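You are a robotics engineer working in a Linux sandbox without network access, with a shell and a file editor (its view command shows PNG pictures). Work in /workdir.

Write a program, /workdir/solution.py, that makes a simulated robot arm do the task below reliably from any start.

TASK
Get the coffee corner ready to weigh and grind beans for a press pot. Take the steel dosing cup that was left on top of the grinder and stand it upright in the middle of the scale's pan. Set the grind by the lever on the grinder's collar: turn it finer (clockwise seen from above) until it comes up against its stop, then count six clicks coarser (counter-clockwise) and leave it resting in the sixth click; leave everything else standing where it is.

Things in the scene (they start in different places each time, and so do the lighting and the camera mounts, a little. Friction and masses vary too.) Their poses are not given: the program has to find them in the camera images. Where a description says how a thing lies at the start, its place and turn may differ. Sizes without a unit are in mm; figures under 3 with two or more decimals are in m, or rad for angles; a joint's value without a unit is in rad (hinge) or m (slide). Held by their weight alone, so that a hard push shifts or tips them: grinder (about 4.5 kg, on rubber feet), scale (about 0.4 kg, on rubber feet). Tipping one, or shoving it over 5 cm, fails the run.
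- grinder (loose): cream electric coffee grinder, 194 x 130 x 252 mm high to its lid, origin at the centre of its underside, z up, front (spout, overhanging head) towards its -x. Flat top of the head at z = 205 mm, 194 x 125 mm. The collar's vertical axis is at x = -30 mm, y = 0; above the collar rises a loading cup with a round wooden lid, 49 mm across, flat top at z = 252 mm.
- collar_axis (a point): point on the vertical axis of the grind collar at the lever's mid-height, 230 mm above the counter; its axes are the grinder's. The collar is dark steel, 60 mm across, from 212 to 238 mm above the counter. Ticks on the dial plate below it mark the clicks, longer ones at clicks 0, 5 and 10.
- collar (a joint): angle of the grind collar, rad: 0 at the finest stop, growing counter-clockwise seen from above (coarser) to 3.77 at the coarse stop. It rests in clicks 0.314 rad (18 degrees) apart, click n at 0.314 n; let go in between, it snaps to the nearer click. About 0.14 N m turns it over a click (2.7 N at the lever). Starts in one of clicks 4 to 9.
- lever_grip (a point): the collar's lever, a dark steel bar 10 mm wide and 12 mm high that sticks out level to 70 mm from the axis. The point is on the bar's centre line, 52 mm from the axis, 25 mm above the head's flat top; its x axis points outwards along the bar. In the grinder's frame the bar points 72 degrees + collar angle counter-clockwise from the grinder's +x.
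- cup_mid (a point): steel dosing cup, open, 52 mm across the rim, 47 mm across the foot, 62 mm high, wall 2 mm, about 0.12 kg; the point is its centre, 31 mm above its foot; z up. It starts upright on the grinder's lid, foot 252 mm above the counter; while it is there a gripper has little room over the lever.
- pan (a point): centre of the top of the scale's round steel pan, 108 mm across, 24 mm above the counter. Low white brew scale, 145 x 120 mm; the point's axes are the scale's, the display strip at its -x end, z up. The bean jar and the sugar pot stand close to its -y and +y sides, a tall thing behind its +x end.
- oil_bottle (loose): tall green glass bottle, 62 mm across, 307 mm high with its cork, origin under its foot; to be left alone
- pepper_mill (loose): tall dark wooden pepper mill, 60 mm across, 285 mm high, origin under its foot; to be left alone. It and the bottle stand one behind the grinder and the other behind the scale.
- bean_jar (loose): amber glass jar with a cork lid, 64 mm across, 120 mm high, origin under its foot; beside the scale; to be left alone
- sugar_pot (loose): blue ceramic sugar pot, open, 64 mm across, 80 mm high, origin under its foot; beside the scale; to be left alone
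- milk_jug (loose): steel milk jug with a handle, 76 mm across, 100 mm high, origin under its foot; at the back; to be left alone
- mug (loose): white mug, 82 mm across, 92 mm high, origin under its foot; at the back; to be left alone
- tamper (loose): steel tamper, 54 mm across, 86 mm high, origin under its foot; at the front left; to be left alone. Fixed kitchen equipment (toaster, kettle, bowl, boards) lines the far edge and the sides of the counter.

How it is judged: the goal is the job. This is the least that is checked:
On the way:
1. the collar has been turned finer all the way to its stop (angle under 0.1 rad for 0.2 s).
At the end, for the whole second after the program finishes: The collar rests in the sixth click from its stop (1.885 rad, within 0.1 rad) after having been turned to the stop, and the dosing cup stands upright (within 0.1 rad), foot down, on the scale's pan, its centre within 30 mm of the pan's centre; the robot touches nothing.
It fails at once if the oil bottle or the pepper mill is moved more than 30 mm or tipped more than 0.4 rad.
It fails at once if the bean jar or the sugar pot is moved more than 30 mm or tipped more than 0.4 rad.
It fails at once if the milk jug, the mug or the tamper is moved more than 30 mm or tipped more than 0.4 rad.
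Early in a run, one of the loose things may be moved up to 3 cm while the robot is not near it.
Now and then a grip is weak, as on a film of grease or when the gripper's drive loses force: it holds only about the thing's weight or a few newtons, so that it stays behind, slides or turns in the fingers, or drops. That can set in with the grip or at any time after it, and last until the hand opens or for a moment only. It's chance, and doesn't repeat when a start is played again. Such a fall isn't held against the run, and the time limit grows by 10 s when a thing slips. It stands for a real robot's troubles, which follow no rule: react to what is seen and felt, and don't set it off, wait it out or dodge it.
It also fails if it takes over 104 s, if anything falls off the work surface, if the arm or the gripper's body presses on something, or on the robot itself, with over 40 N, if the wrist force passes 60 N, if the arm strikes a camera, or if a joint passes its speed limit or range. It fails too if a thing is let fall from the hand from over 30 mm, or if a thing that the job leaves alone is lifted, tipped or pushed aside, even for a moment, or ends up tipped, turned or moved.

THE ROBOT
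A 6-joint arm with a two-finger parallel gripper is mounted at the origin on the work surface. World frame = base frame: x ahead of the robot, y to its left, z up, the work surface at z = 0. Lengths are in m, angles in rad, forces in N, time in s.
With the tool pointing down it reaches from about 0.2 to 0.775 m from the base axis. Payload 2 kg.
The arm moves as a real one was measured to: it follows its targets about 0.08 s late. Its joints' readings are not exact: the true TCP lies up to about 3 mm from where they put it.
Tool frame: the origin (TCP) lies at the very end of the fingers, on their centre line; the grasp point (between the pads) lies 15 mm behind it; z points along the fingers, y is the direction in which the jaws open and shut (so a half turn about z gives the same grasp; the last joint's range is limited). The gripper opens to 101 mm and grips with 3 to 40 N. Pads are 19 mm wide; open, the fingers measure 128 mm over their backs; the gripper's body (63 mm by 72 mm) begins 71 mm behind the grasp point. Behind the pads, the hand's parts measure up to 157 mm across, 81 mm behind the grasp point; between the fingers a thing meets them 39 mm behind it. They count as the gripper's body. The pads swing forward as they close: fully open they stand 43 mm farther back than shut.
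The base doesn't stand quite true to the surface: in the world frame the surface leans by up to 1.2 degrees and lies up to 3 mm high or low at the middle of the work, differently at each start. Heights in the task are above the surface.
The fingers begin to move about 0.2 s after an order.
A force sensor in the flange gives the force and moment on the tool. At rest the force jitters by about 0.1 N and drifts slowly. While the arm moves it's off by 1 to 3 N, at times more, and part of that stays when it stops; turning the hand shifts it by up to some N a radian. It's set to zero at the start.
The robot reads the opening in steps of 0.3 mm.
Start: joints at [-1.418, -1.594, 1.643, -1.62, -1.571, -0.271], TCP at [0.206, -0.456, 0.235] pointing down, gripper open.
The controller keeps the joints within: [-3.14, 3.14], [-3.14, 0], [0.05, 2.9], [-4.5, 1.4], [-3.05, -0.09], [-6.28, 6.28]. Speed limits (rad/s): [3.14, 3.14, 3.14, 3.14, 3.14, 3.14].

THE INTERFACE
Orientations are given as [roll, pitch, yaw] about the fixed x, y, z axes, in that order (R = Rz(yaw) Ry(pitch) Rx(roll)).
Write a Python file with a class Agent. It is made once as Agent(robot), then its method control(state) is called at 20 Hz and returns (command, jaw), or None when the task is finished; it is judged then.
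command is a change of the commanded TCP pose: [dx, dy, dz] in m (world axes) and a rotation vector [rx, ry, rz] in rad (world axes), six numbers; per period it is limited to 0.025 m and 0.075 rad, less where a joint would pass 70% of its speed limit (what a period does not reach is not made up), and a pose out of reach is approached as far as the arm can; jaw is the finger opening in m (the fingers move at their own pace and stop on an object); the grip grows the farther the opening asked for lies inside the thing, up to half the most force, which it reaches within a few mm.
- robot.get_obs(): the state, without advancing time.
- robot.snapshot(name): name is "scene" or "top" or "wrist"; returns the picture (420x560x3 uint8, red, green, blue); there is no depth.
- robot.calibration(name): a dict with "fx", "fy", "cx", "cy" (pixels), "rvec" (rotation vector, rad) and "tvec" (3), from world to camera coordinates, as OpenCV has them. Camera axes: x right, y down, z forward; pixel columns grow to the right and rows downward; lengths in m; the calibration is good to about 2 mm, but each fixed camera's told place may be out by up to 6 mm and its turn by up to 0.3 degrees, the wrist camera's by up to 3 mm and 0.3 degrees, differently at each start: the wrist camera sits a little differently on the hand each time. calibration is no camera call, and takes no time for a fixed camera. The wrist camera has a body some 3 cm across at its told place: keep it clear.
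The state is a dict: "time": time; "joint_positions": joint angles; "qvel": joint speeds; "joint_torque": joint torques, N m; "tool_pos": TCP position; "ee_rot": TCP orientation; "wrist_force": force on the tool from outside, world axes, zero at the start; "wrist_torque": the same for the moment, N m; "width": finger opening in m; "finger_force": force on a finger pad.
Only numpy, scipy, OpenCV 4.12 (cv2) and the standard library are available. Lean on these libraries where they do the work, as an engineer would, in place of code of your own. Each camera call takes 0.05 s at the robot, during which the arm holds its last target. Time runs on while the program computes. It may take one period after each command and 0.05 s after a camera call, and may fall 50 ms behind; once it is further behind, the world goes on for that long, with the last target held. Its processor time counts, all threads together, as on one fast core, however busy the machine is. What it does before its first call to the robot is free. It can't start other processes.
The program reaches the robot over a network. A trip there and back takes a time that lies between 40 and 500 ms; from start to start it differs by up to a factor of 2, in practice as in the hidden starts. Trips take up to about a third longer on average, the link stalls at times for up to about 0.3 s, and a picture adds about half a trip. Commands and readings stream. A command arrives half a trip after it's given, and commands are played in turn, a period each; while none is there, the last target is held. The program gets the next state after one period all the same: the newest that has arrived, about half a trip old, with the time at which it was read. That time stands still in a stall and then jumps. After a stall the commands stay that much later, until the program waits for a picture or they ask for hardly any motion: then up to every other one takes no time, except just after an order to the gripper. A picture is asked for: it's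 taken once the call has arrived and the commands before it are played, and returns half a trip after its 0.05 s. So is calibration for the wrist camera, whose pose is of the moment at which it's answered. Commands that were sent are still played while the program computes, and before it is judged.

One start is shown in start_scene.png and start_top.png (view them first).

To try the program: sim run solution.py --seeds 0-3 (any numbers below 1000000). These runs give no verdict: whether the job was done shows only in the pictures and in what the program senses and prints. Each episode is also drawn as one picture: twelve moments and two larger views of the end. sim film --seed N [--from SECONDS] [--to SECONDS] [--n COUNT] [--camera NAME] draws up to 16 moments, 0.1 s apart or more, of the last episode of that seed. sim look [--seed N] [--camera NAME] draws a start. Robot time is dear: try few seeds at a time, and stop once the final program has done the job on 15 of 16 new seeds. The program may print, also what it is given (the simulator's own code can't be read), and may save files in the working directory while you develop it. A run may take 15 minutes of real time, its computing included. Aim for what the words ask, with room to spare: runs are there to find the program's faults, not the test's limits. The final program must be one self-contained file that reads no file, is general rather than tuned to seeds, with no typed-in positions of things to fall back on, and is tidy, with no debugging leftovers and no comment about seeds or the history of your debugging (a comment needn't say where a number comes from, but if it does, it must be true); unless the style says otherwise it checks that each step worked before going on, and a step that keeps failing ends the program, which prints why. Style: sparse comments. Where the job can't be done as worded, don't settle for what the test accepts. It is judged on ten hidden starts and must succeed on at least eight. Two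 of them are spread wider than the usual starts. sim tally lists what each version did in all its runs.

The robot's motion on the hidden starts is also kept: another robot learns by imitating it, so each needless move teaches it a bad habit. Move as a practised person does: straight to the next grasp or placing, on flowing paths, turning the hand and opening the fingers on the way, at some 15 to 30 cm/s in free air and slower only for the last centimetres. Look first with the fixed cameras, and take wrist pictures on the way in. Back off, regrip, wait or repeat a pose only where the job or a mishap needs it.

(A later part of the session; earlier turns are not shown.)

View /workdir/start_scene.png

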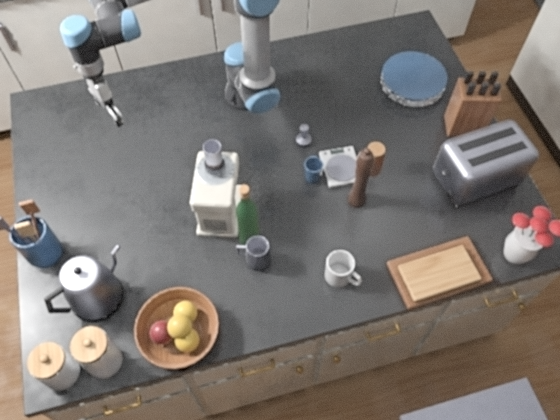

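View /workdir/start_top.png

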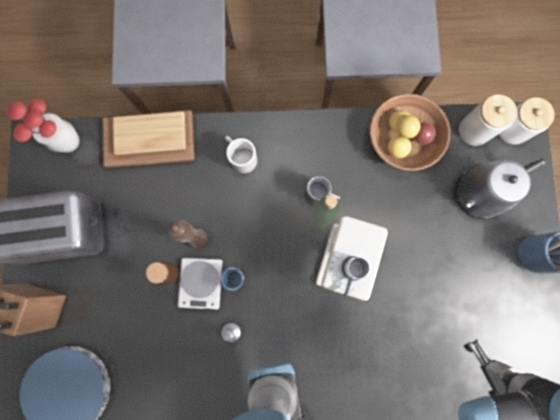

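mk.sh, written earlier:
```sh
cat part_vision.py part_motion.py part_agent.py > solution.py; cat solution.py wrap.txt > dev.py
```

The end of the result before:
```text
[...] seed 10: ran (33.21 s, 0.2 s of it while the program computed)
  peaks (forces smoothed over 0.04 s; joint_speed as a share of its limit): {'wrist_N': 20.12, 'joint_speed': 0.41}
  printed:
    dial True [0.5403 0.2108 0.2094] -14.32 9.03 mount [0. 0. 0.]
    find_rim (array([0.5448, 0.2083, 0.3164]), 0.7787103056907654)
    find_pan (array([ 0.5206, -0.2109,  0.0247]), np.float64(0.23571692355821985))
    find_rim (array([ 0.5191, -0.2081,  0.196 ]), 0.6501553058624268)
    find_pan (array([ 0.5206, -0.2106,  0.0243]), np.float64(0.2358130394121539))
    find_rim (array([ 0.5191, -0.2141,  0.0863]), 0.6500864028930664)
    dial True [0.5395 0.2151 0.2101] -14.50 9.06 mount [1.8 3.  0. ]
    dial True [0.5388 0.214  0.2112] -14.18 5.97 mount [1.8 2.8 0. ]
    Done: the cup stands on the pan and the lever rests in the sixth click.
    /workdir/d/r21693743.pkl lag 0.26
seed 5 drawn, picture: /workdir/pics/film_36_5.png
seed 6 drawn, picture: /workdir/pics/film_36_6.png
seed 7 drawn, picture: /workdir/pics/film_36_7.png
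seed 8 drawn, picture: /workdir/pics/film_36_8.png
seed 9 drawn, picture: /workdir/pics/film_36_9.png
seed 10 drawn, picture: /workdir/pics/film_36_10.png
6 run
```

```bash
cd /workdir; cat > t5.py <<'E'
from lib import *
exec(open('solution.py').read())
np.set_printoptions(precision=1,suppress=True,linewidth=170)
def mk(p):
    K=p[2];return View(p[1],dict(fx=K[0,0],fy=K[1,1],cx=K[0,2],cy=K[1,2]),p[3],p[4])
o=[]
for f in sorted(glob.glob('d/r*.pkl')):
  L,P=pickle.load(open(f,'rb'));g=find_box(mk(P[0]),grinder_pattern,HEAD_Z);d,h=find_dial(mk(P[2]),g[0]+AXIS_X*unit(g[1])+up(.002),g[1])
  for p in P[3:]:
    if p[0]=='wrist' and abs(p[5]['width']-.03)<.001 and p[5]['tool_pos'][2]<.3:
      v=mk(p);r=find_dial(v,d,h);m,l,w=dark_marks(v,d,.12,.004,.27)
      q=(m-complex(*d[:2]))*np.exp(-1j*(h+STOP_BEARING));k=(abs(abs(q)-.051)<.007)&(l>.004)
      if r is None:
        print(f,'MISS');print(np.c_[np.angle(q[k])%(2*np.pi)/CLICK,abs(q[k])*1e3,l[k]*1e3,w[k]*1e3].T);o.append(cv2.resize(v.image[120:300,100:380],None,fx=3,fy=3,interpolation=cv2.INTER_CUBIC))
      else: print(f,k.sum(),(r[0]-d)*1e3,round(np.degrees(r[1]-h),2))
if o: save('a',grid(o,2))
E
python3 t5.py
```

View /workdir/pics/a.png

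View /workdir/pics/film_36_7.png

```text
d/r21595887.pkl 8 [-2.3 -1.3  0. ] 0.29
d/r21595887.pkl 10 [-3.1  2.3  0.8] -0.03
d/r21596242.pkl 9 [ 0.5  2.8 -0.5] 0.23
d/r21596242.pkl 10 [-4.3  1.1  1.1] 0.49
d/r21628307.pkl 8 [-1.5 -0.2 -0.2] -0.34
d/r21628307.pkl 10 [-2.7 -2.4  0.3] 2.53
d/r21628408.pkl 8 [-1.9 -1.6  0.8] -0.28
d/r21628408.pkl 9 [-5.2  0.   1.4] 1.4
d/r21650841.pkl 8 [-1.9 -1.6  0.8] -0.3
d/r21650841.pkl 8 [-3.2  1.   1.4] -0.2
d/r21653094.pkl 9 [-1.5 -0.   0.4] -0.09
d/r21653094.pkl 9 [-1.4  0.5  0.2] -0.13
d/r21687500.pkl MISS
[[ 9.  13.5  8.1  7.   6.1  5.   4.   3.   2. ]
 [52.6 52.5 52.4 47.7 51.7 49.7 51.3 51.1 51.5]
 [ 7.6  6.3  7.6 59.9  7.6 11.1  8.   7.9  7.2]
 [ 1.6  2.6  1.5  6.   1.5  1.4  1.6  1.6  1.5]]
d/r21687500.pkl 10 [ 1.7 -0.3  1.6] -0.17
d/r21687510.pkl 9 [0.2 0.1 0.3] -0.26
d/r21687510.pkl 8 [-2.   1.9  1.9] -0.28
d/r21688058.pkl 11 [-0.8 -0.7  0.3] -0.04
d/r21688058.pkl 8 [-1.8  1.   0.5] -0.0
d/r21688408.pkl 10 [ 0.2  0.5 -0. ] -0.22
d/r21688408.pkl 9 [-2.3 -0.7  1. ] 0.24
d/r21693469.pkl 10 [ 0.7 -0.3 -1.5] 0.24
d/r21693469.pkl MISS
[[12.8 13.2  8.   7.   4.   3.   0.4  2.   1. ]
 [54.2 44.6 52.  52.  51.9 51.6 51.3 52.2 51.9]
 [ 7.8 11.7  7.6  7.6  7.3  8.  17.4  8.1  8.5]
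 [ 2.9  3.1  1.5  1.5  1.5  1.8  3.5  1.6  1.4]]
d/r21693743.pkl 9 [2.4 3.2 0.8] -0.13
d/r21693743.pkl 9 [-1.4  3.4  1.8] 0.11
```

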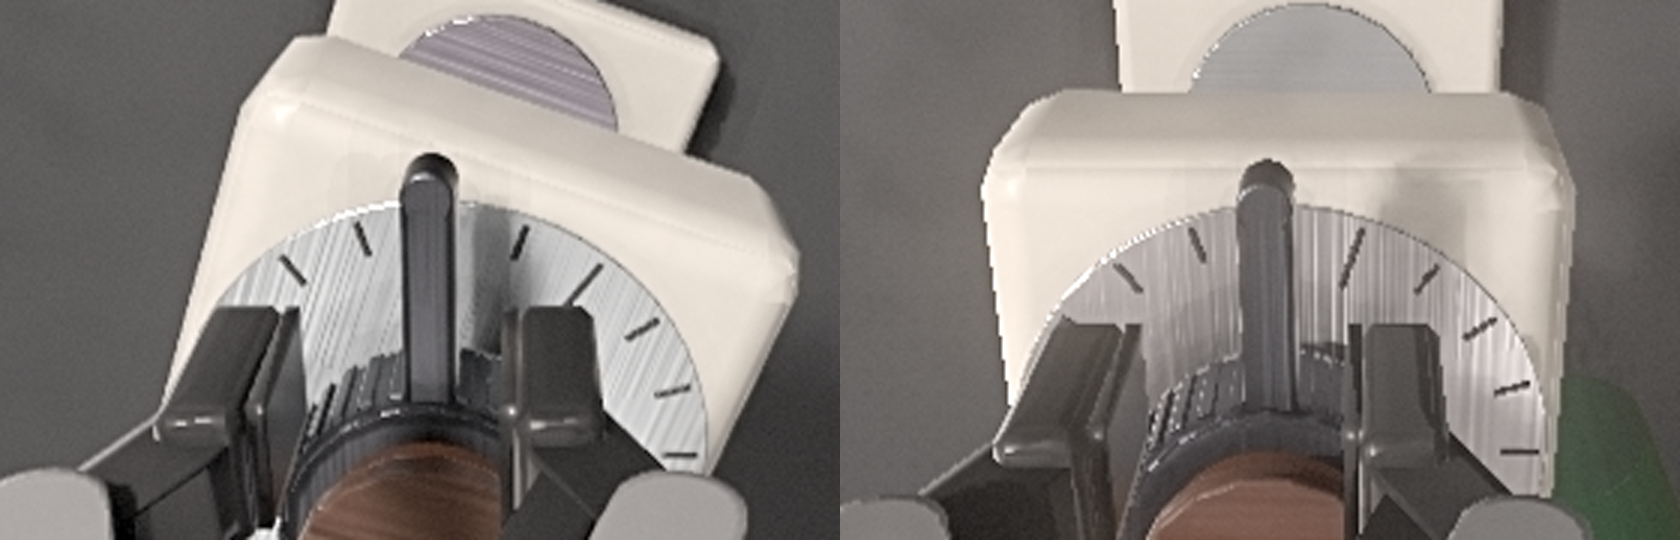

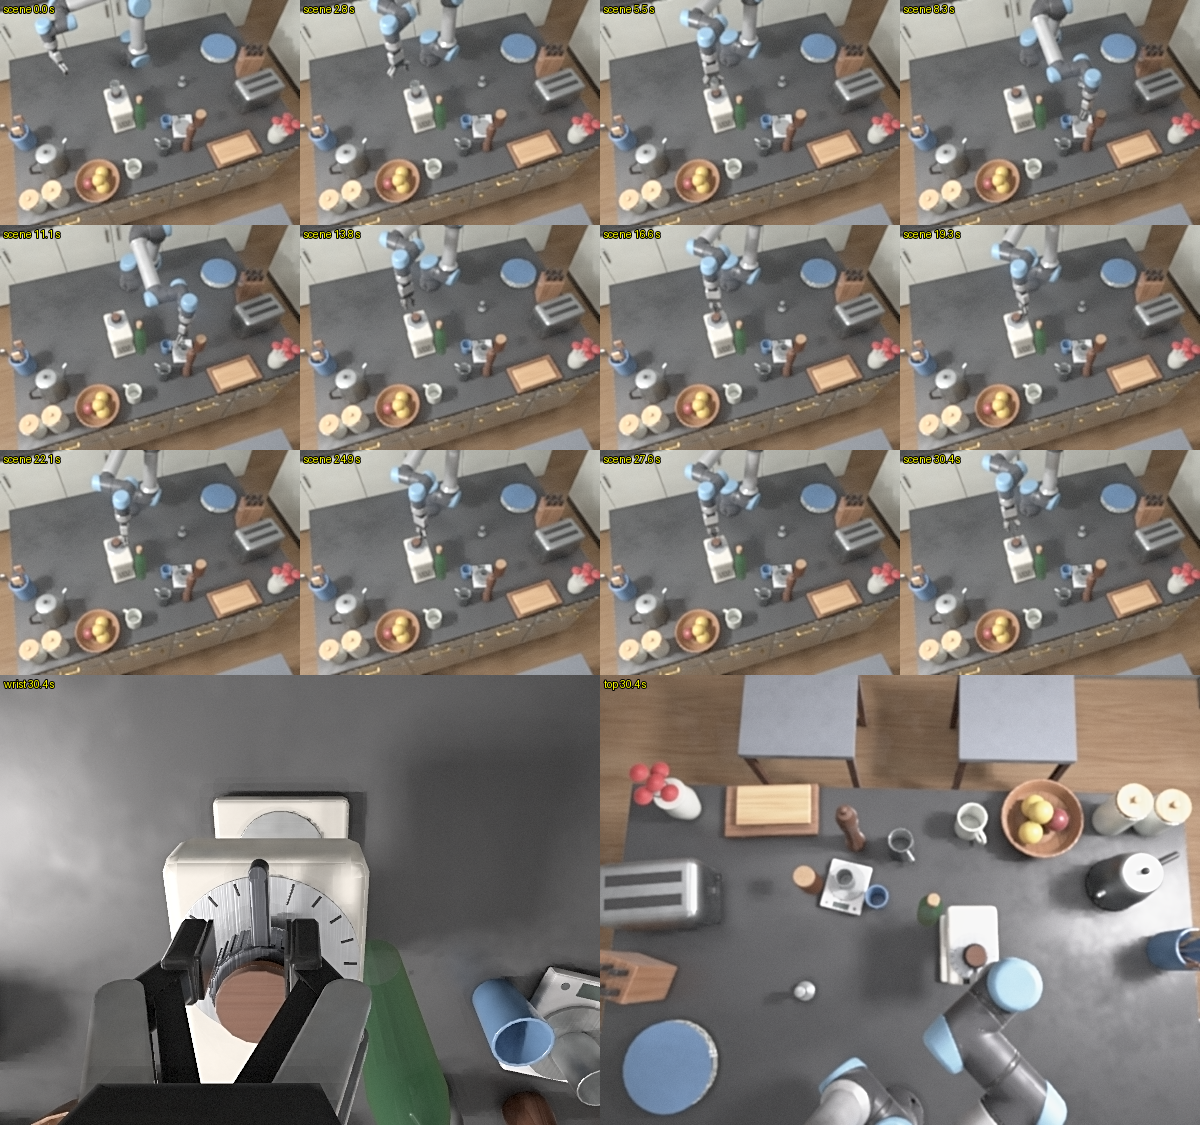

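```bash
cd /workdir; python3 - <<'E'
def rep(s,a,b):
    assert s.count(a)==1,(s.count(a),a)
    return s.replace(a,b)
s=open('part_vision.py').read()
a=s.index("def find_dial");b=s.index("def find_collar_angle")
s=s[:a]+'''def find_dial(view, centre, heading):
    """Centre of the dial plate and heading of the grinder from the ticks, or None."""
    marks, length, width = np.hstack([dark_marks(view, centre, 0.12, 0.004, darkness) for darkness in (0.27, 0.42)])
    is_short, is_long = abs(length - 0.0078) < 0.0012, abs(length - 0.0138) < 0.0014
    keep = (is_short | is_long) & (width.real < 0.0023)
    keep &= ~(np.tril(abs(marks[:, None] - marks) < 0.001, -1) & keep).any(axis=1)
    marks, is_long = marks[keep], is_long[keep]
    clicks = np.arange(13)
    long_tick = clicks % 5 == 0
    ticks = np.where(long_tick, 0.049, 0.052) * np.exp(1j * (STOP_BEARING + CLICK * clicks))

    # Each pairing of two marks with two ticks proposes a similarity transform.
    a, b, i, j = (g.ravel() for g in np.meshgrid(*[np.arange(len(marks))] * 2, clicks, clicks))
    gain = (marks[b] - marks[a]) / np.where(i == j, 1, ticks[j] - ticks[i])
    turned = abs(wrap(np.angle(gain) - heading))
    likely = (j > i + 1) & (abs(abs(gain) - 1) < 0.06) & (turned < 0.5)
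    if not likely.any():
        return None
    gain, shift, turned = gain[likely], (marks[a] - gain * ticks[i])[likely], turned[likely]
    misses = abs((shift[:, None] + gain[:, None] * ticks)[:, :, None] - marks)
    hits = (misses < 0.001) & (long_tick[:, None] == is_long)
    tick_ids, mark_ids = np.nonzero(hits[np.argmax(hits.sum(axis=(1, 2)) - 2 * turned)])
    if len(tick_ids) < 5:
        return None
    basis = np.c_[ticks[tick_ids], np.ones(len(tick_ids))]
    gain, shift = np.linalg.lstsq(basis, marks[mark_ids], rcond=None)[0]
    print(len(tick_ids),end=' ') #DBG
    return view.true_place([shift.real, shift.imag], centre[2], abs(gain)), np.angle(gain)


'''+s[b:]
a=s.index("def grinder_pattern");b=s.index("def colour_masks")
s=s[:a]+'''def contrast_kernel(pale, dark):
    return pale / pale.sum() - dark / dark.sum()


def grinder_pattern(x, y):
    outside = np.maximum(abs(x) - 0.097, abs(y) - 0.0625)
    r = np.hypot(x - AXIS_X, y)
    head, border = (outside < 0) & (r > 0.06), (outside > 0) & (outside < 0.02)
    return 0.6 * contrast_kernel(head, border) + 0.4 * contrast_kernel(head, r < 0.026)


def scale_pattern(x, y):
    outside = np.maximum(abs(x) - 0.0725, abs(y) - 0.06)
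    return contrast_kernel(outside < 0, (outside > 0) & (outside < 0.015))


def find_box(view, pattern, z, area=AREA, taken=None):
    """Centre, heading and contrast of a pale box that faces the robot's side, away from a taken place."""
    step = 0.004
    plan = view.plan(view.grey, z, *area, step)
    allowed = np.ones(plan.shape, np.uint8)
    if taken is not None:
        cv2.circle(allowed, ((taken[:2] - area[0]) / step).astype(int), round(0.15 / step), 0, -1)
    x, y = np.meshgrid(*[np.arange(-33, 34) * step] * 2)
    found = []
    for heading in np.radians(np.arange(-56, 57, 7)):
        c, s = np.cos(heading), np.sin(heading)
        kernel = pattern(c * x + s * y, c * y - s * x).astype(np.float32)
        _, contrast, _, cell = cv2.minMaxLoc(cv2.filter2D(plan, -1, kernel), allowed)
        found.append((np.r_[area[0] + np.array(cell) * step, z], heading, contrast))
    return max(found, key=lambda f: f[2])


'''+s[b:]
s=rep(s,"(disc / disc.sum() - ring / ring.sum()).astype","contrast_kernel(disc, ring).astype")
open('part_vision.py','w').write(s)
s=open('part_agent.py').read()
s=rep(s,'''        scale, self.scale_heading, contrast = find_box(views[0], scale_pattern, SCALE_Z)
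''','''        grinder = self.dial - AXIS_X * unit(self.grinder_heading)
        scale, self.scale_heading, contrast = find_box(views[0], scale_pattern, SCALE_Z, taken=grinder)
''')
s=rep(s,'''up(PAN_Z - SCALE_Z)
        grinder = self.dial - AXIS_X * unit(self.grinder_heading)
''','''up(PAN_Z - SCALE_Z)
''')
open('part_agent.py','w').write(s)
E
sh mk.sh; python3 t5.py
cat > t4.py <<'E'
from lib import *
exec(open('solution.py').read())
for d in load():
    top=View(d['top'],d['top_cal'])
    g=find_box(top,grinder_pattern,HEAD_Z);g2=find_box(top,grinder_pattern,HEAD_Z,taken=g[0]);s=find_box(top,scale_pattern,SCALE_Z,taken=g[0])
    m=top.plan(top.grey,0,(0,0),(.1,.1),.01);t2=View(d['top'].copy(),d['top_cal']);u=top.project(s[0]).astype(int);t2.grey=cv2.inpaint(top.grey.astype(np.uint8),cv2.circle(np.zeros((420,560),np.uint8),tuple(u),36,1,-1),3,cv2.INPAINT_TELEA).astype(np.float32);s2=find_box(t2,scale_pattern,SCALE_Z,taken=g[0])
    print(g[0][:2].round(3),round(np.degrees(g[1])),round(g[2]),round(g2[2]),'|',round(s[2]),round(s2[2]),s2[0][:2].round(2))
E
python3 t4.py
```

```text
12 7 d/r21595887.pkl 8 [-2.3 -1.3  0. ] 0.29
8 d/r21595887.pkl 10 [-3.1  2.3  0.8] -0.03
12 8 d/r21596242.pkl 9 [0.1 2.2 0.4] -0.02
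8 d/r21596242.pkl 10 [-4.3  1.1  1.1] 0.49
12 7 d/r21628307.pkl 8 [-1.6  0.   0.5] -0.1
7 d/r21628307.pkl 10 [-2.7 -2.4  0.3] 2.53
12 6 d/r21628408.pkl 8 [-1.9 -1.6  0.8] -0.28
7 d/r21628408.pkl 9 [-5.2  0.   1.4] 1.4
12 6 d/r21650841.pkl 8 [-1.9 -1.6  0.8] -0.3
7 d/r21650841.pkl 8 [-3.2  1.   1.4] -0.2
12 7 d/r21653094.pkl 9 [-1.5 -0.   0.4] -0.09
7 d/r21653094.pkl 9 [-1.4  0.5  0.2] -0.13
12 6 d/r21687500.pkl 9 [-0.2 -1.   1.2] -0.16
7 d/r21687500.pkl 10 [ 1.7 -0.3  1.6] -0.17
12 7 d/r21687510.pkl 9 [0.2 0.1 0.3] -0.26
7 d/r21687510.pkl 8 [-2.   1.9  1.9] -0.28
[ 0.586 -0.284] 21 97 78 | 103 50 [ 0.81 -0.18]
[0.594 0.076] -14 109 91 | 111 54 [0.9  0.45]
[ 0.57  -0.288] -14 105 76 | 109 55 [0.9  0.45]
[ 0.466 -0.224] 0 100 84 | 89 63 [0.9  0.34]
[0.482 0.188] 21 93 79 | 96 57 [0.9  0.34]
[ 0.598 -0.276] 0 100 78 | 95 45 [0.82 0.05]
[0.514 0.224] 28 91 76 | 95 49 [0.9  0.32]
[ 0.458 -0.184] 0 105 85 | 110 57 [ 0.86 -0.2 ]
[ 0.474 -0.6  ] -7 85 85 | 121 74 [0.57 0.32]
[ 0.498 -0.108] -7 110 83 | 103 50 [0.77 0.12]
[0.566 0.204] -14 93 81 | 94 45 [0.9  0.34]
[ 0.626 -0.124] 7 106 82 | 111 51 [0.83 0.07]
[0.378 0.156] -14 80 78 | 62 70 [ 0.42 -0.28]
[0.618 0.208] 7 87 71 | 109 54 [0.9  0.45]
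Traceback (most recent call last):
  File "/workdir/t5.py", line 8, in <module>
    L,P=pickle.load(open(f,'rb'));g=find_box(mk(P[0]),grinder_pattern,HEAD_Z);d,h=find_dial(mk(P[2]),g[0]+AXIS_X*unit(g[1])+up(.002),g[1])
                                                                              ^^^
TypeError: cannot unpack non-iterable NoneType object
```

```bash
cd /workdir; python3 - <<'E'
def rep(s,a,b):
    assert s.count(a)==1,(s.count(a),a)
    return s.replace(a,b)
s=open('part_vision.py').read()
s=rep(s,"return 0.6 * contrast_kernel(head, border) + 0.4 * contrast_kernel(head, r < 0.026)","""front = (outside < 0) & (x < AXIS_X) & (r > 0.045)
    return [contrast_kernel(head, border), 1.5 * contrast_kernel(front, r < 0.026)]""")
s=rep(s,"return contrast_kernel(outside < 0, (outside > 0) & (outside < 0.015))","return [contrast_kernel(outside < 0, (outside > 0) & (outside < 0.015))]")
s=rep(s,'''        kernel = pattern(c * x + s * y, c * y - s * x).astype(np.float32)
        _, contrast, _, cell = cv2.minMaxLoc(cv2.filter2D(plan, -1, kernel), allowed)''','''        contrasts = [cv2.filter2D(plan, -1, kernel) for kernel in pattern(c * x + s * y, c * y - s * x)]
        _, contrast, _, cell = cv2.minMaxLoc(np.min(contrasts, axis=0), allowed)''')
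s=rep(s,"return pale / pale.sum() - dark / dark.sum()","return (pale / pale.sum() - dark / dark.sum()).astype(np.float32)")
s=rep(s,"contrast_kernel(disc, ring).astype(np.float32)","contrast_kernel(disc, ring)")
s=rep(s,"AREA = (0.15, -0.60), (0.75, 1.20)","AREA = (0.20, -0.56), (0.68, 1.12)")
open('part_vision.py','w').write(s)
E
sh mk.sh; sed -i 's/round(g2\[2\]),/round(g2[2]),g2[0][:2].round(2),/' t4.py; python3 t4.py;  python3 t5.py | tail -14
```

```text
[ 0.588 -0.284] 21 92 54 [ 0.74 -0.54] | 102 51 [0.88 0.45]
[0.596 0.08 ] -14 115 54 [ 0.46 -0.55] | 110 44 [0.85 0.02]
[ 0.572 -0.292] -14 93 31 [0.55 0.49] | 109 41 [ 0.84 -0.08]
[ 0.468 -0.224] 0 94 38 [0.88 0.54] | 89 49 [ 0.84 -0.16]
[0.48  0.192] 21 99 40 [0.88 0.54] | 95 57 [0.86 0.44]
[ 0.596 -0.276] 0 97 45 [0.88 0.53] | 96 51 [0.84 0.08]
[0.516 0.224] 28 92 53 [ 0.86 -0.44] | 94 51 [0.86 0.44]
[ 0.46  -0.184] 0 97 51 [ 0.45 -0.56] | 109 59 [ 0.86 -0.2 ]
[0.592 0.328] 7 86 49 [ 0.49 -0.2 ] | 121 65 [ 0.88 -0.22]
[ 0.496 -0.108] 0 116 43 [0.47 0.3 ] | 103 51 [0.78 0.12]
[0.568 0.208] -14 84 47 [ 0.46 -0.56] | 94 45 [ 0.85 -0.16]
[ 0.624 -0.124] 7 106 42 [0.52 0.31] | 111 63 [0.88 0.44]
[ 0.444 -0.276] 21 80 47 [ 0.73 -0.53] | 121 56 [0.8  0.16]
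[0.62  0.204] 14 91 46 [ 0.46 -0.12] | 108 50 [0.85 0.11]
12 7 d/r21653094.pkl 9 [-1.5 -0.   0.4] -0.09
7 d/r21653094.pkl 9 [-1.4  0.5  0.2] -0.13
12 6 d/r21687500.pkl 9 [-0.2 -1.   1.2] -0.16
7 d/r21687500.pkl 10 [ 1.7 -0.3  1.6] -0.17
12 7 d/r21687510.pkl 9 [0.2 0.1 0.3] -0.26
7 d/r21687510.pkl 8 [-2.   1.9  1.9] -0.28
12 8 d/r21688058.pkl 11 [-0.5 -0.7 -0.2] 0.0
7 d/r21688058.pkl 8 [-1.8  1.   0.5] -0.0
13 7 d/r21688408.pkl 10 [ 0.2  0.5 -0. ] -0.22
7 d/r21688408.pkl 9 [-2.3 -0.7  1. ] 0.24
12 8 d/r21693469.pkl 10 [ 0.7 -0.3 -1.4] 0.25
7 d/r21693469.pkl 9 [ 0.1 -0.   0. ] 0.3
12 7 d/r21693743.pkl 9 [2.4 3.2 0.8] -0.13
7 d/r21693743.pkl 9 [-1.4  3.4  1.8] 0.11
```

```bash
cd /workdir; cat > t6.py <<'E'
import time
exec(open('solution.py').read())
rng=np.random.default_rng(0);bad=0;N=0;T=[];G=[];Z=[];Q=[]
for it in range(400):
    a=Agent.__new__(Agent);side=rng.choice([-1,1])
    g=np.array([rng.uniform(.40,.68),side*rng.uniform(.03,.38),0]);s=np.array([rng.uniform(.39,.69),-side*rng.uniform(.03,.35),0])
    gh,sh=rng.uniform(-.7,.7),rng.uniform(-.5,.5)
    rel=lambda c,h,x,y:c+x*unit(h)+y*unit(h+np.pi/2)
    hs=rng.permutation([.307,.285]);js=rng.permutation([.12,.08])
    a.bystanders=[block(rel(g,gh,rng.uniform(.08,.12),.105),hs[0],.031),block(rel(s,sh,rng.uniform(.125,.15),rng.uniform(-.03,.03)),hs[1],.031),block(rel(s,sh,rng.uniform(-.02,.035),.1),js[0],.032),block(rel(s,sh,rng.uniform(-.02,.035),-.1),js[1],.032)]
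    if np.linalg.norm(g-s)<.29 or min(np.linalg.norm(a.bystanders[0][:2]-b[:2]) for b in a.bystanders[1:])<.08: continue
    a.dial=rel(g,gh,-.03,0)+up(.207);a.pan=rel(s,sh,.012,0)+up(.024);a.grinder_heading=gh;a.scale_heading=sh;a.collar=None;a.clutter=[];a.jaw=.1
    a.winding=-2*np.pi if np.arctan2(a.dial[1],a.dial[0])-gh-STOP_BEARING<.05 else 0.
    a.pose=pose_at([.206,-.456,.235],-1.147);N+=1;st='hover'
    try:
        rim=a.dial+up(.107);hover=pose_at(rim+up(.025),a.facing(gh+np.pi));hover[:2]*=min(1,.67/np.linalg.norm(hover[:2]))
        t=time.time();p1=np.array(list(a.travel([raised(hover,.03),hover],CUP_OPENING,0,[block(rim,rim[2],.026)])));a.pose=hover;a.collar=rng.integers(4,10)*CLICK
        st='plan';pick,place,_=a.plan_to_pan(Cup(rim-up(.031),up(1)));st='carry';hv=raised(place,.11)
        sp=np.r_[hand_spheres(.052),[(0,0,-.008,.027),(0,0,-.029,.027)]];t=time.time()
        p2=route([pick,raised(pick,.05),raised(pick,.075)],[raised(hv,.05),hv],sp,a.blocks());T.append(time.time()-t)
        st='lever';a.pose=place;a.jaw=.063;h=raised(a.lever_pose(a.collar),.055)
        p3=np.array(list(a.travel([raised(h,.02),h],.03,.1,[block(a.pan,.086,.026)])))
        lv=np.array([a.lever_pose(x) for x in np.linspace(0,2.8,20)])
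        G.append([clearance(p,q,a.bystanders).min() for p,q in((p1,hand_spheres(.1)),(p2,sp),(p3,hand_spheres(.063)),(lv,hand_spheres(.01)))]+[abs(pick[4]),gaps_to(np.r_[p1,p2,p3,lv],sp,a.bystanders)[1].min()]);Z.append([p1[:,2].max(),p2[:,2].max(),p3[:,2].max()])
    except Failure as e: bad+=1;print(st,e,g.round(2),s.round(2),round(np.linalg.norm(a.dial[:2]),3),round(gh,2))
np.set_printoptions(precision=3,suppress=True);print(N,bad,np.percentile(T,[50,100]));print(np.percentile(G,[0,5,50,100],axis=0));print(np.percentile(Z,[0,50,95,100],axis=0))
E
python3 t6.py
for x in "0.04 11" "0.10 12" "0.27 13"; do set -- $x; (cat dev.py drop.txt; echo "DROP_AT=$1") > devdrop.py; sim run devdrop.py --seeds $2 | sed 's/np.float64//g; s/array//g' | cut -c1-170; done
```

```text
334 0 [0.007 0.024]
[[0.064 0.032 0.021 0.038 0.    0.007]
 [0.112 0.038 0.022 0.041 0.    0.05 ]
 [0.134 0.048 0.025 0.056 0.    0.115]
 [0.196 0.054 0.038 0.076 0.35  0.191]]
[[0.355 0.33  0.282]
 [0.356 0.33  0.283]
 [0.356 0.331 0.287]
 [0.356 0.405 0.438]]
seed 11: ran (35.99 s, 0.68 s of it while the program computed)
  peaks (forces smoothed over 0.04 s; joint_speed as a share of its limit): {'wrist_N': 39.41, 'joint_speed': 0.38}
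  printed:
    12 dial True [ 0.6094 -0.1303  0.2061] 9.80 4.94 mount [0. 0. 0.]
    find_rim (([ 0.6119, -0.1273,  0.3131]), 0.7976974844932556)
    The cup has slipped from the fingers.
    [0.51, 0.46, 0.11, 0.12]
    find_cup (Cup(centre=([ 0.6065, -0.001 ,  0.0298]), axis=([0.0523, 0.9978, 0.04  ])), (0.5051420264265059))
    [0.28, 0.31, 0.7, 0.53]
    find_cup (Cup(centre=([0.3985, 0.004 , 0.0301]), axis=([0., 0., 1.])), (0.7014703048051656))
    find_pan (([0.5514, 0.3027, 0.0179]), (-0.04544686692754302))
    find_rim (([0.5385, 0.2985, 0.196 ]), 0.6505898833274841)
    find_pan (([0.5515, 0.3024, 0.0185]), (-0.045491819328134696))
    find_rim (([0.555 , 0.3039, 0.0805]), 0.693963885307312)
    Done: the cup stands on the pan and the lever rests in the sixth click.
    /workdir/d/r21714949.pkl lag 0.28
seed 11 drawn, picture: /workdir/pics/film_37_11.png
1 run
seed 12: ran (15.24 s, 0.51 s of it while the program computed)
  peaks (forces smoothed over 0.04 s; joint_speed as a share of its limit): {'wrist_N': 4.54, 'joint_speed': 0.4}
  printed:
    12 dial True [ 0.4163 -0.2918  0.2115] 19.10 6.97 mount [0. 0. 0.]
    find_rim (([ 0.4123, -0.2888,  0.3185]), 0.7242955565452576)
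    The cup has slipped from the fingers.
    [0.73, 0.62, 0.18, 0.14]
    find_cup (Cup(centre=([0.315 , 0.1665, 0.0253]), axis=([-0.3253,  0.9448,  0.04  ])), (0.7328771352824017))
    Stopped: there is no room to pick up the fallen cup.
    /workdir/d/r21718010.pkl lag 0.26
seed 12 drawn, picture: /workdir/pics/film_38_12.png
1 run
seed 13: stopped at 30.84 s: the arm or the gripper's body pressed on something with over 40 N (30.84 s, 0.72 s of it while the program computed)
  peaks (forces smoothed over 0.04 s; joint_speed as a share of its limit): {'wrist_N': 49.69, 'joint_speed': 0.37}
  printed:
    12 dial True [0.5891 0.2015 0.2099] 10.22 6.03 mount [0. 0. 0.]
    find_rim (([0.5936, 0.2005, 0.3169]), 0.7263535261154175)
    The grip has gone weak: putting the cup back.
    12 dial True [0.5888 0.2015 0.2105] 10.16 6.03 mount [0. 0. 0.]
    find_rim (([0.5928, 0.2005, 0.3175]), 0.7241625785827637)
    The grip has gone weak: putting the cup back.
    12 dial True [0.5886 0.2015 0.2109] 10.26 6.03 mount [0. 0. 0.]
    find_rim (([0.5926, 0.2005, 0.3179]), 0.7177646160125732)
    find_pan None
    find_rim (([ 0.4799, -0.071 ,  0.1961]), 0.11871259659528732)
    find_rim (([ 0.4829, -0.0685,  0.1861]), 0.10943850874900818)
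    find_rim (([ 0.4929, -0.058 ,  0.1761]), 0.11780008673667908)
    find_rim (([ 0.4889, -0.061 ,  0.1661]), 0.07744501531124115)
    The cup has slipped from the fingers.
    find_pan None
    [0.31, 0.29, 0.25, 0.21]
    find_cup (Cup(centre=([ 0.4639, -0.0475,  0.0428]), axis=([0.3581, 0.9328, 0.04  ])), (0.3079125461206478))
    [0.66, 0.67, 0.14, 0.16]
    find_cup (Cup(centre=([ 0.2495, -0.009 ,  0.0326]), axis=([-0.6013, -0.798 ,  0.04  ])), (0.6687302996742438))
seed 13 drawn, picture: /workdir/pics/film_39_13.png
1 run
```

```bash
cd /workdir; python3 pv.py d/r21718010.pkl 3 >/dev/null; python3 sl.py d/r21714949.pkl 15 24 | awk 'NR%2==0' | cut -c1-130; mv d/r21718010.pkl d/k12.pkl; mv d/r21714949.pkl d/k11.pkl; sim film --seed 13 --from 4 --to 30.8 --n 16
```

View /workdir/pics/b.png

View /workdir/pics/film_39_13.png

```text
15.11 transfer/grasp_cup/follow [ 0.615 -0.015  0.279] [ 0.607 -0.013  0.272] w 76.1 ff 0.0 Fz 0.9
15.33 transfer/grasp_cup/follow [ 0.612 -0.014  0.276] [ 0.596 -0.007  0.258] w 76.1 ff 0.0 Fz 0.2
15.52 transfer/grasp_cup/follow [ 0.608 -0.013  0.272] [ 0.587 -0.002  0.243] w 76.1 ff 0.0 Fz 0.2
15.72 transfer/grasp_cup/follow [ 0.596 -0.007  0.258] [0.581 0.004 0.227] w 76.1 ff 0.0 Fz 1.6
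15.93 transfer/grasp_cup/follow [ 0.586 -0.001  0.242] [0.577 0.01  0.211] w 76.1 ff 0.0 Fz -0.1
16.13 transfer/grasp_cup/follow [0.581 0.005 0.226] [0.576 0.016 0.195] w 76.1 ff 0.0 Fz 0.2
16.32 transfer/grasp_cup/follow [0.577 0.01  0.212] [0.576 0.022 0.179] w 76.1 ff 0.0 Fz 0.7
16.51 transfer/grasp_cup/follow [0.576 0.016 0.197] [0.578 0.028 0.163] w 76.1 ff 0.0 Fz 0.5
16.73 transfer/grasp_cup/follow [0.576 0.022 0.179] [0.582 0.034 0.148] w 76.1 ff 0.0 Fz 0.0
16.91 transfer/grasp_cup/follow [0.578 0.028 0.165] [0.589 0.04  0.131] w 76.1 ff 0.0 Fz 0.4
17.12 transfer/grasp_cup/follow [0.581 0.034 0.148] [0.599 0.042 0.111] w 76.1 ff 0.0 Fz -0.3
17.33 transfer/grasp_cup/follow [0.589 0.04  0.13 ] [0.607 0.032 0.079] w 76.1 ff 0.0 Fz 0.1
17.53 transfer/grasp_cup/follow [0.6   0.042 0.109] [0.607 0.013 0.044] w 76.1 ff 0.0 Fz 0.1
17.73 transfer/grasp_cup/follow [0.607 0.031 0.078] [ 0.606 -0.001  0.02 ] w 76.1 ff 0.0 Fz -0.2
17.93 transfer/grasp_cup/follow [0.607 0.013 0.045] [ 0.606 -0.004  0.014] w 76.1 ff 0.0 Fz 0.4
18.13 transfer/grasp_cup/gripped/wait_for [ 0.606 -0.001  0.02 ] [ 0.606 -0.005  0.014] w 76.1 ff 0.0 Fz -1.2
18.30 transfer/grasp_cup/gripped/wait_for [ 0.606 -0.004  0.014] [ 0.606 -0.005  0.014] w 71.0 ff 0.0 Fz -1.2
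18.52 transfer/follow [ 0.606 -0.005  0.014] [ 0.606 -0.005  0.016] w 50.8 ff 19.6 Fz 1.6
18.73 transfer/follow [ 0.606 -0.005  0.014] [ 0.606 -0.004  0.034] w 50.8 ff 19.6 Fz 1.6
18.93 transfer/follow [ 0.606 -0.004  0.018] [ 0.603 -0.004  0.069] w 50.8 ff 20.1 Fz -2.3
19.13 transfer/follow [ 0.606 -0.004  0.04 ] [ 0.585 -0.003  0.087] w 50.8 ff 20.2 Fz -2.3
19.32 transfer/follow [ 0.602 -0.004  0.071] [ 0.549 -0.002  0.094] w 50.8 ff 20.2 Fz -0.9
19.53 transfer/follow [ 0.578 -0.003  0.088] [0.514 0.001 0.098] w 50.8 ff 20.2 Fz -1.8
19.73 transfer/follow [ 0.542 -0.001  0.095] [0.483 0.003 0.103] w 50.8 ff 20.2 Fz -2.0
19.91 transfer/follow [0.512 0.001 0.099] [0.455 0.005 0.107] w 50.8 ff 20.2 Fz -0.4
20.13 transfer/follow [0.477 0.003 0.103] [0.43  0.008 0.112] w 50.8 ff 20.2 Fz -1.2
20.32 transfer/follow [0.45  0.006 0.108] [0.41  0.011 0.116] w 50.8 ff 20.2 Fz 0.9
20.52 transfer/follow [0.426 0.008 0.112] [0.399 0.013 0.109] w 50.8 ff 20.2 Fz -0.4
20.73 transfer/follow [0.407 0.011 0.115] [0.397 0.014 0.085] w 50.8 ff 20.2 Fz -1.3
20.93 transfer/follow [0.399 0.013 0.105] [0.397 0.014 0.073] w 50.8 ff 20.2 Fz -0.4
21.13 transfer/set_down/descend/follow [0.397 0.014 0.081] [0.397 0.014 0.071] w 50.8 ff 20.2 Fz -1.2
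21.33 transfer/set_down/descend/follow [0.397 0.014 0.072] [0.397 0.014 0.054] w 50.8 ff 20.2 Fz -1.3
21.52 transfer/set_down/descend/follow [0.397 0.014 0.066] [0.397 0.014 0.041] w 50.8 ff 20.2 Fz -0.2
21.72 transfer/set_down [0.397 0.014 0.047] [0.397 0.014 0.04 ] w 50.8 ff 20.2 Fz -1.7
21.92 transfer/set_down [0.397 0.014 0.04 ] [0.397 0.014 0.039] w 50.8 ff 20.2 Fz -0.9
22.12 transfer/set_down [0.397 0.014 0.039] [0.397 0.014 0.038] w 50.8 ff 20.2 Fz -0.5
22.29 transfer/set_down [0.397 0.014 0.039] [0.397 0.014 0.037] w 50.8 ff 20.2 Fz -1.3
22.52 transfer/set_down [0.397 0.014 0.038] [0.397 0.014 0.036] w 50.8 ff 20.2 Fz -1.1
22.73 transfer/set_down [0.397 0.014 0.037] [0.397 0.014 0.036] w 50.8 ff 20.2 Fz -0.8
22.93 transfer/set_down [0.397 0.014 0.036] [0.397 0.014 0.035] w 50.8 ff 20.2 Fz -0.6
23.13 transfer/set_down [0.397 0.014 0.035] [0.397 0.014 0.034] w 50.8 ff 20.2 Fz -1.0
23.32 transfer/set_down [0.397 0.014 0.034] [0.397 0.014 0.033] w 50.8 ff 20.2 Fz -1.0
23.52 transfer/set_down [0.397 0.014 0.033] [0.397 0.014 0.032] w 50.8 ff 20.2 Fz -1.1
23.73 transfer/set_down [0.397 0.014 0.032] [0.397 0.014 0.031] w 50.8 ff 20.2 Fz -1.1
23.92 transfer/set_down [0.397 0.014 0.032] [0.397 0.014 0.03 ] w 50.8 ff 20.2 Fz -1.0
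picture: /workdir/pics/part_0_13.png
```

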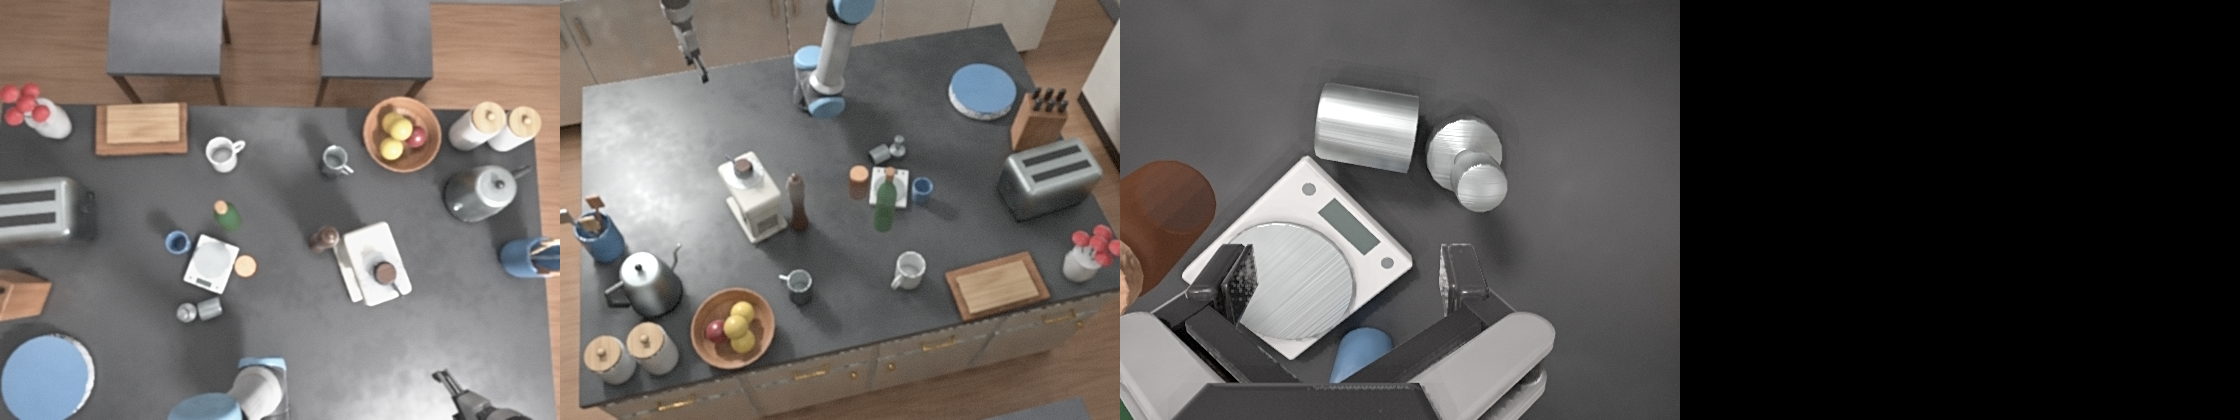

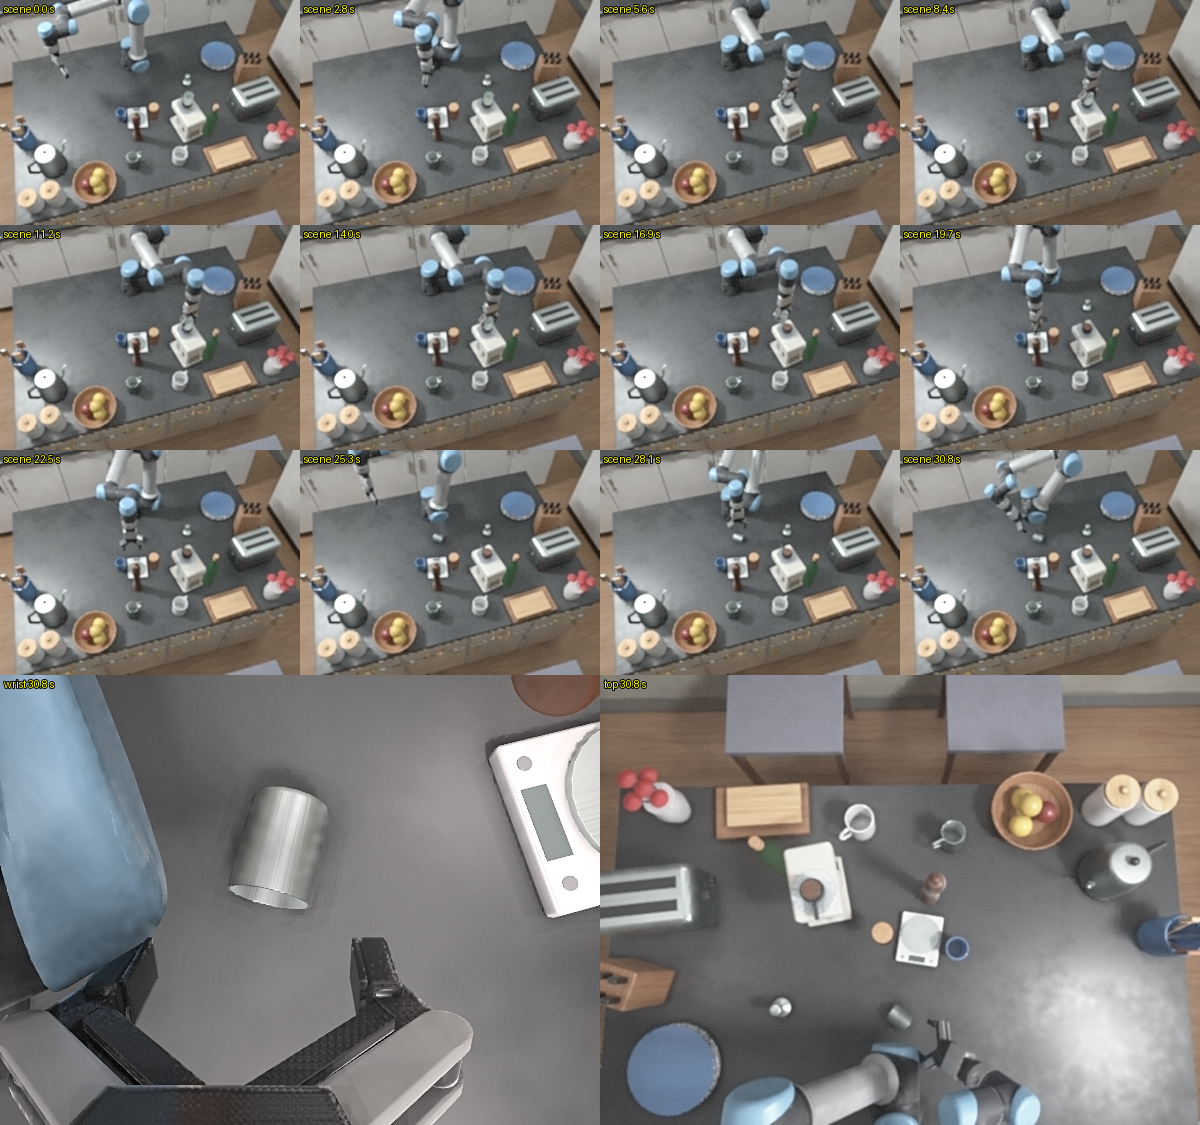

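```bash
cd /workdir; python3 -c "
from lib import *
L,P=pickle.load(open('d/k11.pkl','rb'))
F=np.array([l[0]['wrist_force'] for l in L]);k=F[:,2].argmax()
for l in L[k-12:k+6:2]:print(l[3],l[0]['tool_pos'].round(4),l[1].round(4),l[0]['wrist_force'].round(1))"
sim run dev.py --seeds 13 | sed 's/np.float64//g; s/array//g' | cut -c1-170; f=$(ls d/r*.pkl | tail -1); python3 sl.py $f 5 8; python3 pv.py $f 2 >/dev/null
```

View /workdir/pics/b.png

```text
move_cup/transfer/set_down/descend/follow [0.5509 0.3026 0.0874] [ 0.5514  0.3027  0.0458 -2.4416  0.    ] [-1.7  0.7  0.3]
move_cup/transfer/set_down/descend/follow [0.5512 0.3027 0.0701] [ 0.5514  0.3027  0.0374 -2.4416  0.    ] [-1.7  1.2 -0.5]
move_cup/transfer/set_down/descend/follow [0.5513 0.3027 0.0559] [ 0.5514  0.3027  0.0343 -2.4416  0.    ] [-1.3  1.4 -1.6]
move_cup/transfer/set_down/descend/follow [0.5512 0.3026 0.0443] [ 0.5514  0.3027  0.0339 -2.4416  0.    ] [-1.4  1.3 -0.5]
move_cup/transfer/set_down/hold [0.5518 0.3029 0.0374] [ 0.5514  0.3027  0.0337 -2.4416  0.    ] [-8.4 -0.3 34.4]
move_cup/transfer/set_down/hold [0.5529 0.3033 0.0371] [ 0.5514  0.3027  0.0337 -2.4416  0.    ] [-10.3  -1.5  39.5]
move_cup/transfer/set_down/hold [0.5531 0.3033 0.0371] [ 0.5514  0.3027  0.0337 -2.4416  0.    ] [-10.4  -1.9  39.7]
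move_cup/transfer/set_down/hold [0.5531 0.3034 0.037 ] [ 0.5514  0.3027  0.0337 -2.4416  0.    ] [-9.7 -1.3 38.6]
seed 13: ran (29.97 s, 0.17 s of it while the program computed)
  peaks (forces smoothed over 0.04 s; joint_speed as a share of its limit): {'wrist_N': 18.81, 'joint_speed': 0.37}
  printed:
    12 dial True [0.5892 0.2015 0.2098] 10.22 6.03 mount [0. 0. 0.]
    find_rim (([0.5937, 0.2005, 0.3168]), 0.7287922501564026)
    find_pan (([ 0.4848, -0.0732,  0.0273]), (-0.17075888588037666))
    find_rim (([ 0.4919, -0.0695,  0.196 ]), 0.6581999063491821)
    find_pan (([ 0.4851, -0.0732,  0.0278]), (-0.17175576317179786))
    find_rim (([ 0.4851, -0.0737,  0.0898]), 0.6319892406463623)
    7 dial True [0.5886 0.2007 0.2104] 10.20 6.03 mount [ 0.6 -0.4  0. ]
    7 dial True [0.5885 0.2003 0.211 ] 10.23 6.03 mount [ 0.6 -0.6  0. ]
    Done: the cup stands on the pan and the lever rests in the sixth click.
    /workdir/d/r21739358.pkl lag 0.27
seed 13 drawn, picture: /workdir/pics/film_40_13.png
1 run
5.02 transfer/grasp_cup/descend/follow [0.593 0.199 0.326] [0.594 0.2   0.289] w 76.1 ff 0.0 Fz 0.9
5.12 transfer/grasp_cup/descend/follow [0.593 0.2   0.311] [0.594 0.2   0.277] w 76.1 ff 0.0 Fz 0.1
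5.22 transfer/grasp_cup/descend/follow [0.594 0.2   0.296] [0.594 0.2   0.271] w 76.1 ff 0.0 Fz -0.1
5.31 transfer/grasp_cup/descend/follow [0.594 0.2   0.283] [0.594 0.2   0.269] w 76.1 ff 0.0 Fz -0.0
5.42 transfer/grasp_cup/gripped/wait_for [0.594 0.2   0.273] [0.594 0.2   0.269] w 76.1 ff 0.0 Fz -0.8
5.52 transfer/grasp_cup/gripped/wait_for [0.594 0.2   0.269] [0.594 0.2   0.269] w 73.0 ff 0.0 Fz 0.0
5.62 transfer/grasp_cup/gripped/wait_for [0.594 0.2   0.269] [0.594 0.2   0.269] w 60.5 ff 0.0 Fz 0.4
5.72 transfer/follow [0.594 0.201 0.269] [0.594 0.2   0.27 ] w 51.4 ff 20.4 Fz 1.1
5.81 transfer/follow [0.594 0.201 0.269] [0.594 0.2   0.273] w 51.4 ff 20.5 Fz 3.6
5.91 transfer/follow [0.594 0.201 0.269] [0.594 0.2   0.282] w 51.4 ff 20.3 Fz -0.1
6.01 transfer/follow [0.594 0.2   0.271] [0.594 0.2   0.296] w 51.4 ff 20.4 Fz -1.3
6.12 transfer/follow [0.593 0.2   0.277] [0.593 0.2   0.314] w 51.4 ff 20.4 Fz -2.5
6.21 transfer/follow [0.593 0.2   0.287] [0.592 0.197 0.327] w 51.4 ff 20.5 Fz -1.0
6.32 transfer/follow [0.593 0.2   0.305] [0.59  0.191 0.332] w 51.4 ff 20.5 Fz -1.8
6.41 transfer/follow [0.593 0.199 0.319] [0.586 0.18  0.33 ] w 51.4 ff 20.5 Fz -0.1
6.53 transfer/follow [0.591 0.194 0.33 ] [0.58  0.164 0.324] w 51.4 ff 20.5 Fz -0.9
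6.62 transfer/follow [0.588 0.186 0.331] [0.573 0.145 0.314] w 51.4 ff 20.4 Fz -0.9
6.72 transfer/follow [0.583 0.172 0.327] [0.565 0.123 0.302] w 51.4 ff 20.4 Fz -1.1
6.78 transfer/follow [0.579 0.161 0.322] [0.556 0.101 0.29 ] w 51.4 ff 20.4 Fz -1.0
6.78 transfer/follow [0.579 0.161 0.322] [0.548 0.079 0.278] w 51.4 ff 20.4 Fz -1.0
7.02 transfer/follow [0.565 0.124 0.302] [0.54  0.058 0.267] w 51.1 ff 20.5 Fz -0.9
7.12 transfer/follow [0.56  0.112 0.296] [0.532 0.036 0.255] w 51.1 ff 20.5 Fz -0.7
7.21 transfer/follow [0.553 0.092 0.285] [0.523 0.014 0.243] w 51.1 ff 20.5 Fz -0.3
7.32 transfer/follow [0.544 0.069 0.272] [ 0.515 -0.008  0.231] w 51.1 ff 20.5 Fz -1.3
7.42 transfer/follow [0.536 0.047 0.261] [ 0.507 -0.029  0.218] w 51.1 ff 20.5 Fz -0.2
7.52 transfer/follow [0.528 0.025 0.249] [ 0.5   -0.049  0.203] w 51.1 ff 20.5 Fz -0.3
7.62 transfer/follow [0.519 0.003 0.237] [ 0.495 -0.062  0.185] w 51.1 ff 20.5 Fz -0.6
7.71 transfer/follow [ 0.512 -0.017  0.226] [ 0.493 -0.067  0.168] w 51.1 ff 20.5 Fz -0.9
7.81 transfer/follow [ 0.504 -0.038  0.212] [ 0.492 -0.069  0.156] w 51.1 ff 20.5 Fz -0.4
7.92 transfer/follow [ 0.497 -0.057  0.192] [ 0.492 -0.069  0.15 ] w 51.1 ff 20.5 Fz -0.7
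```

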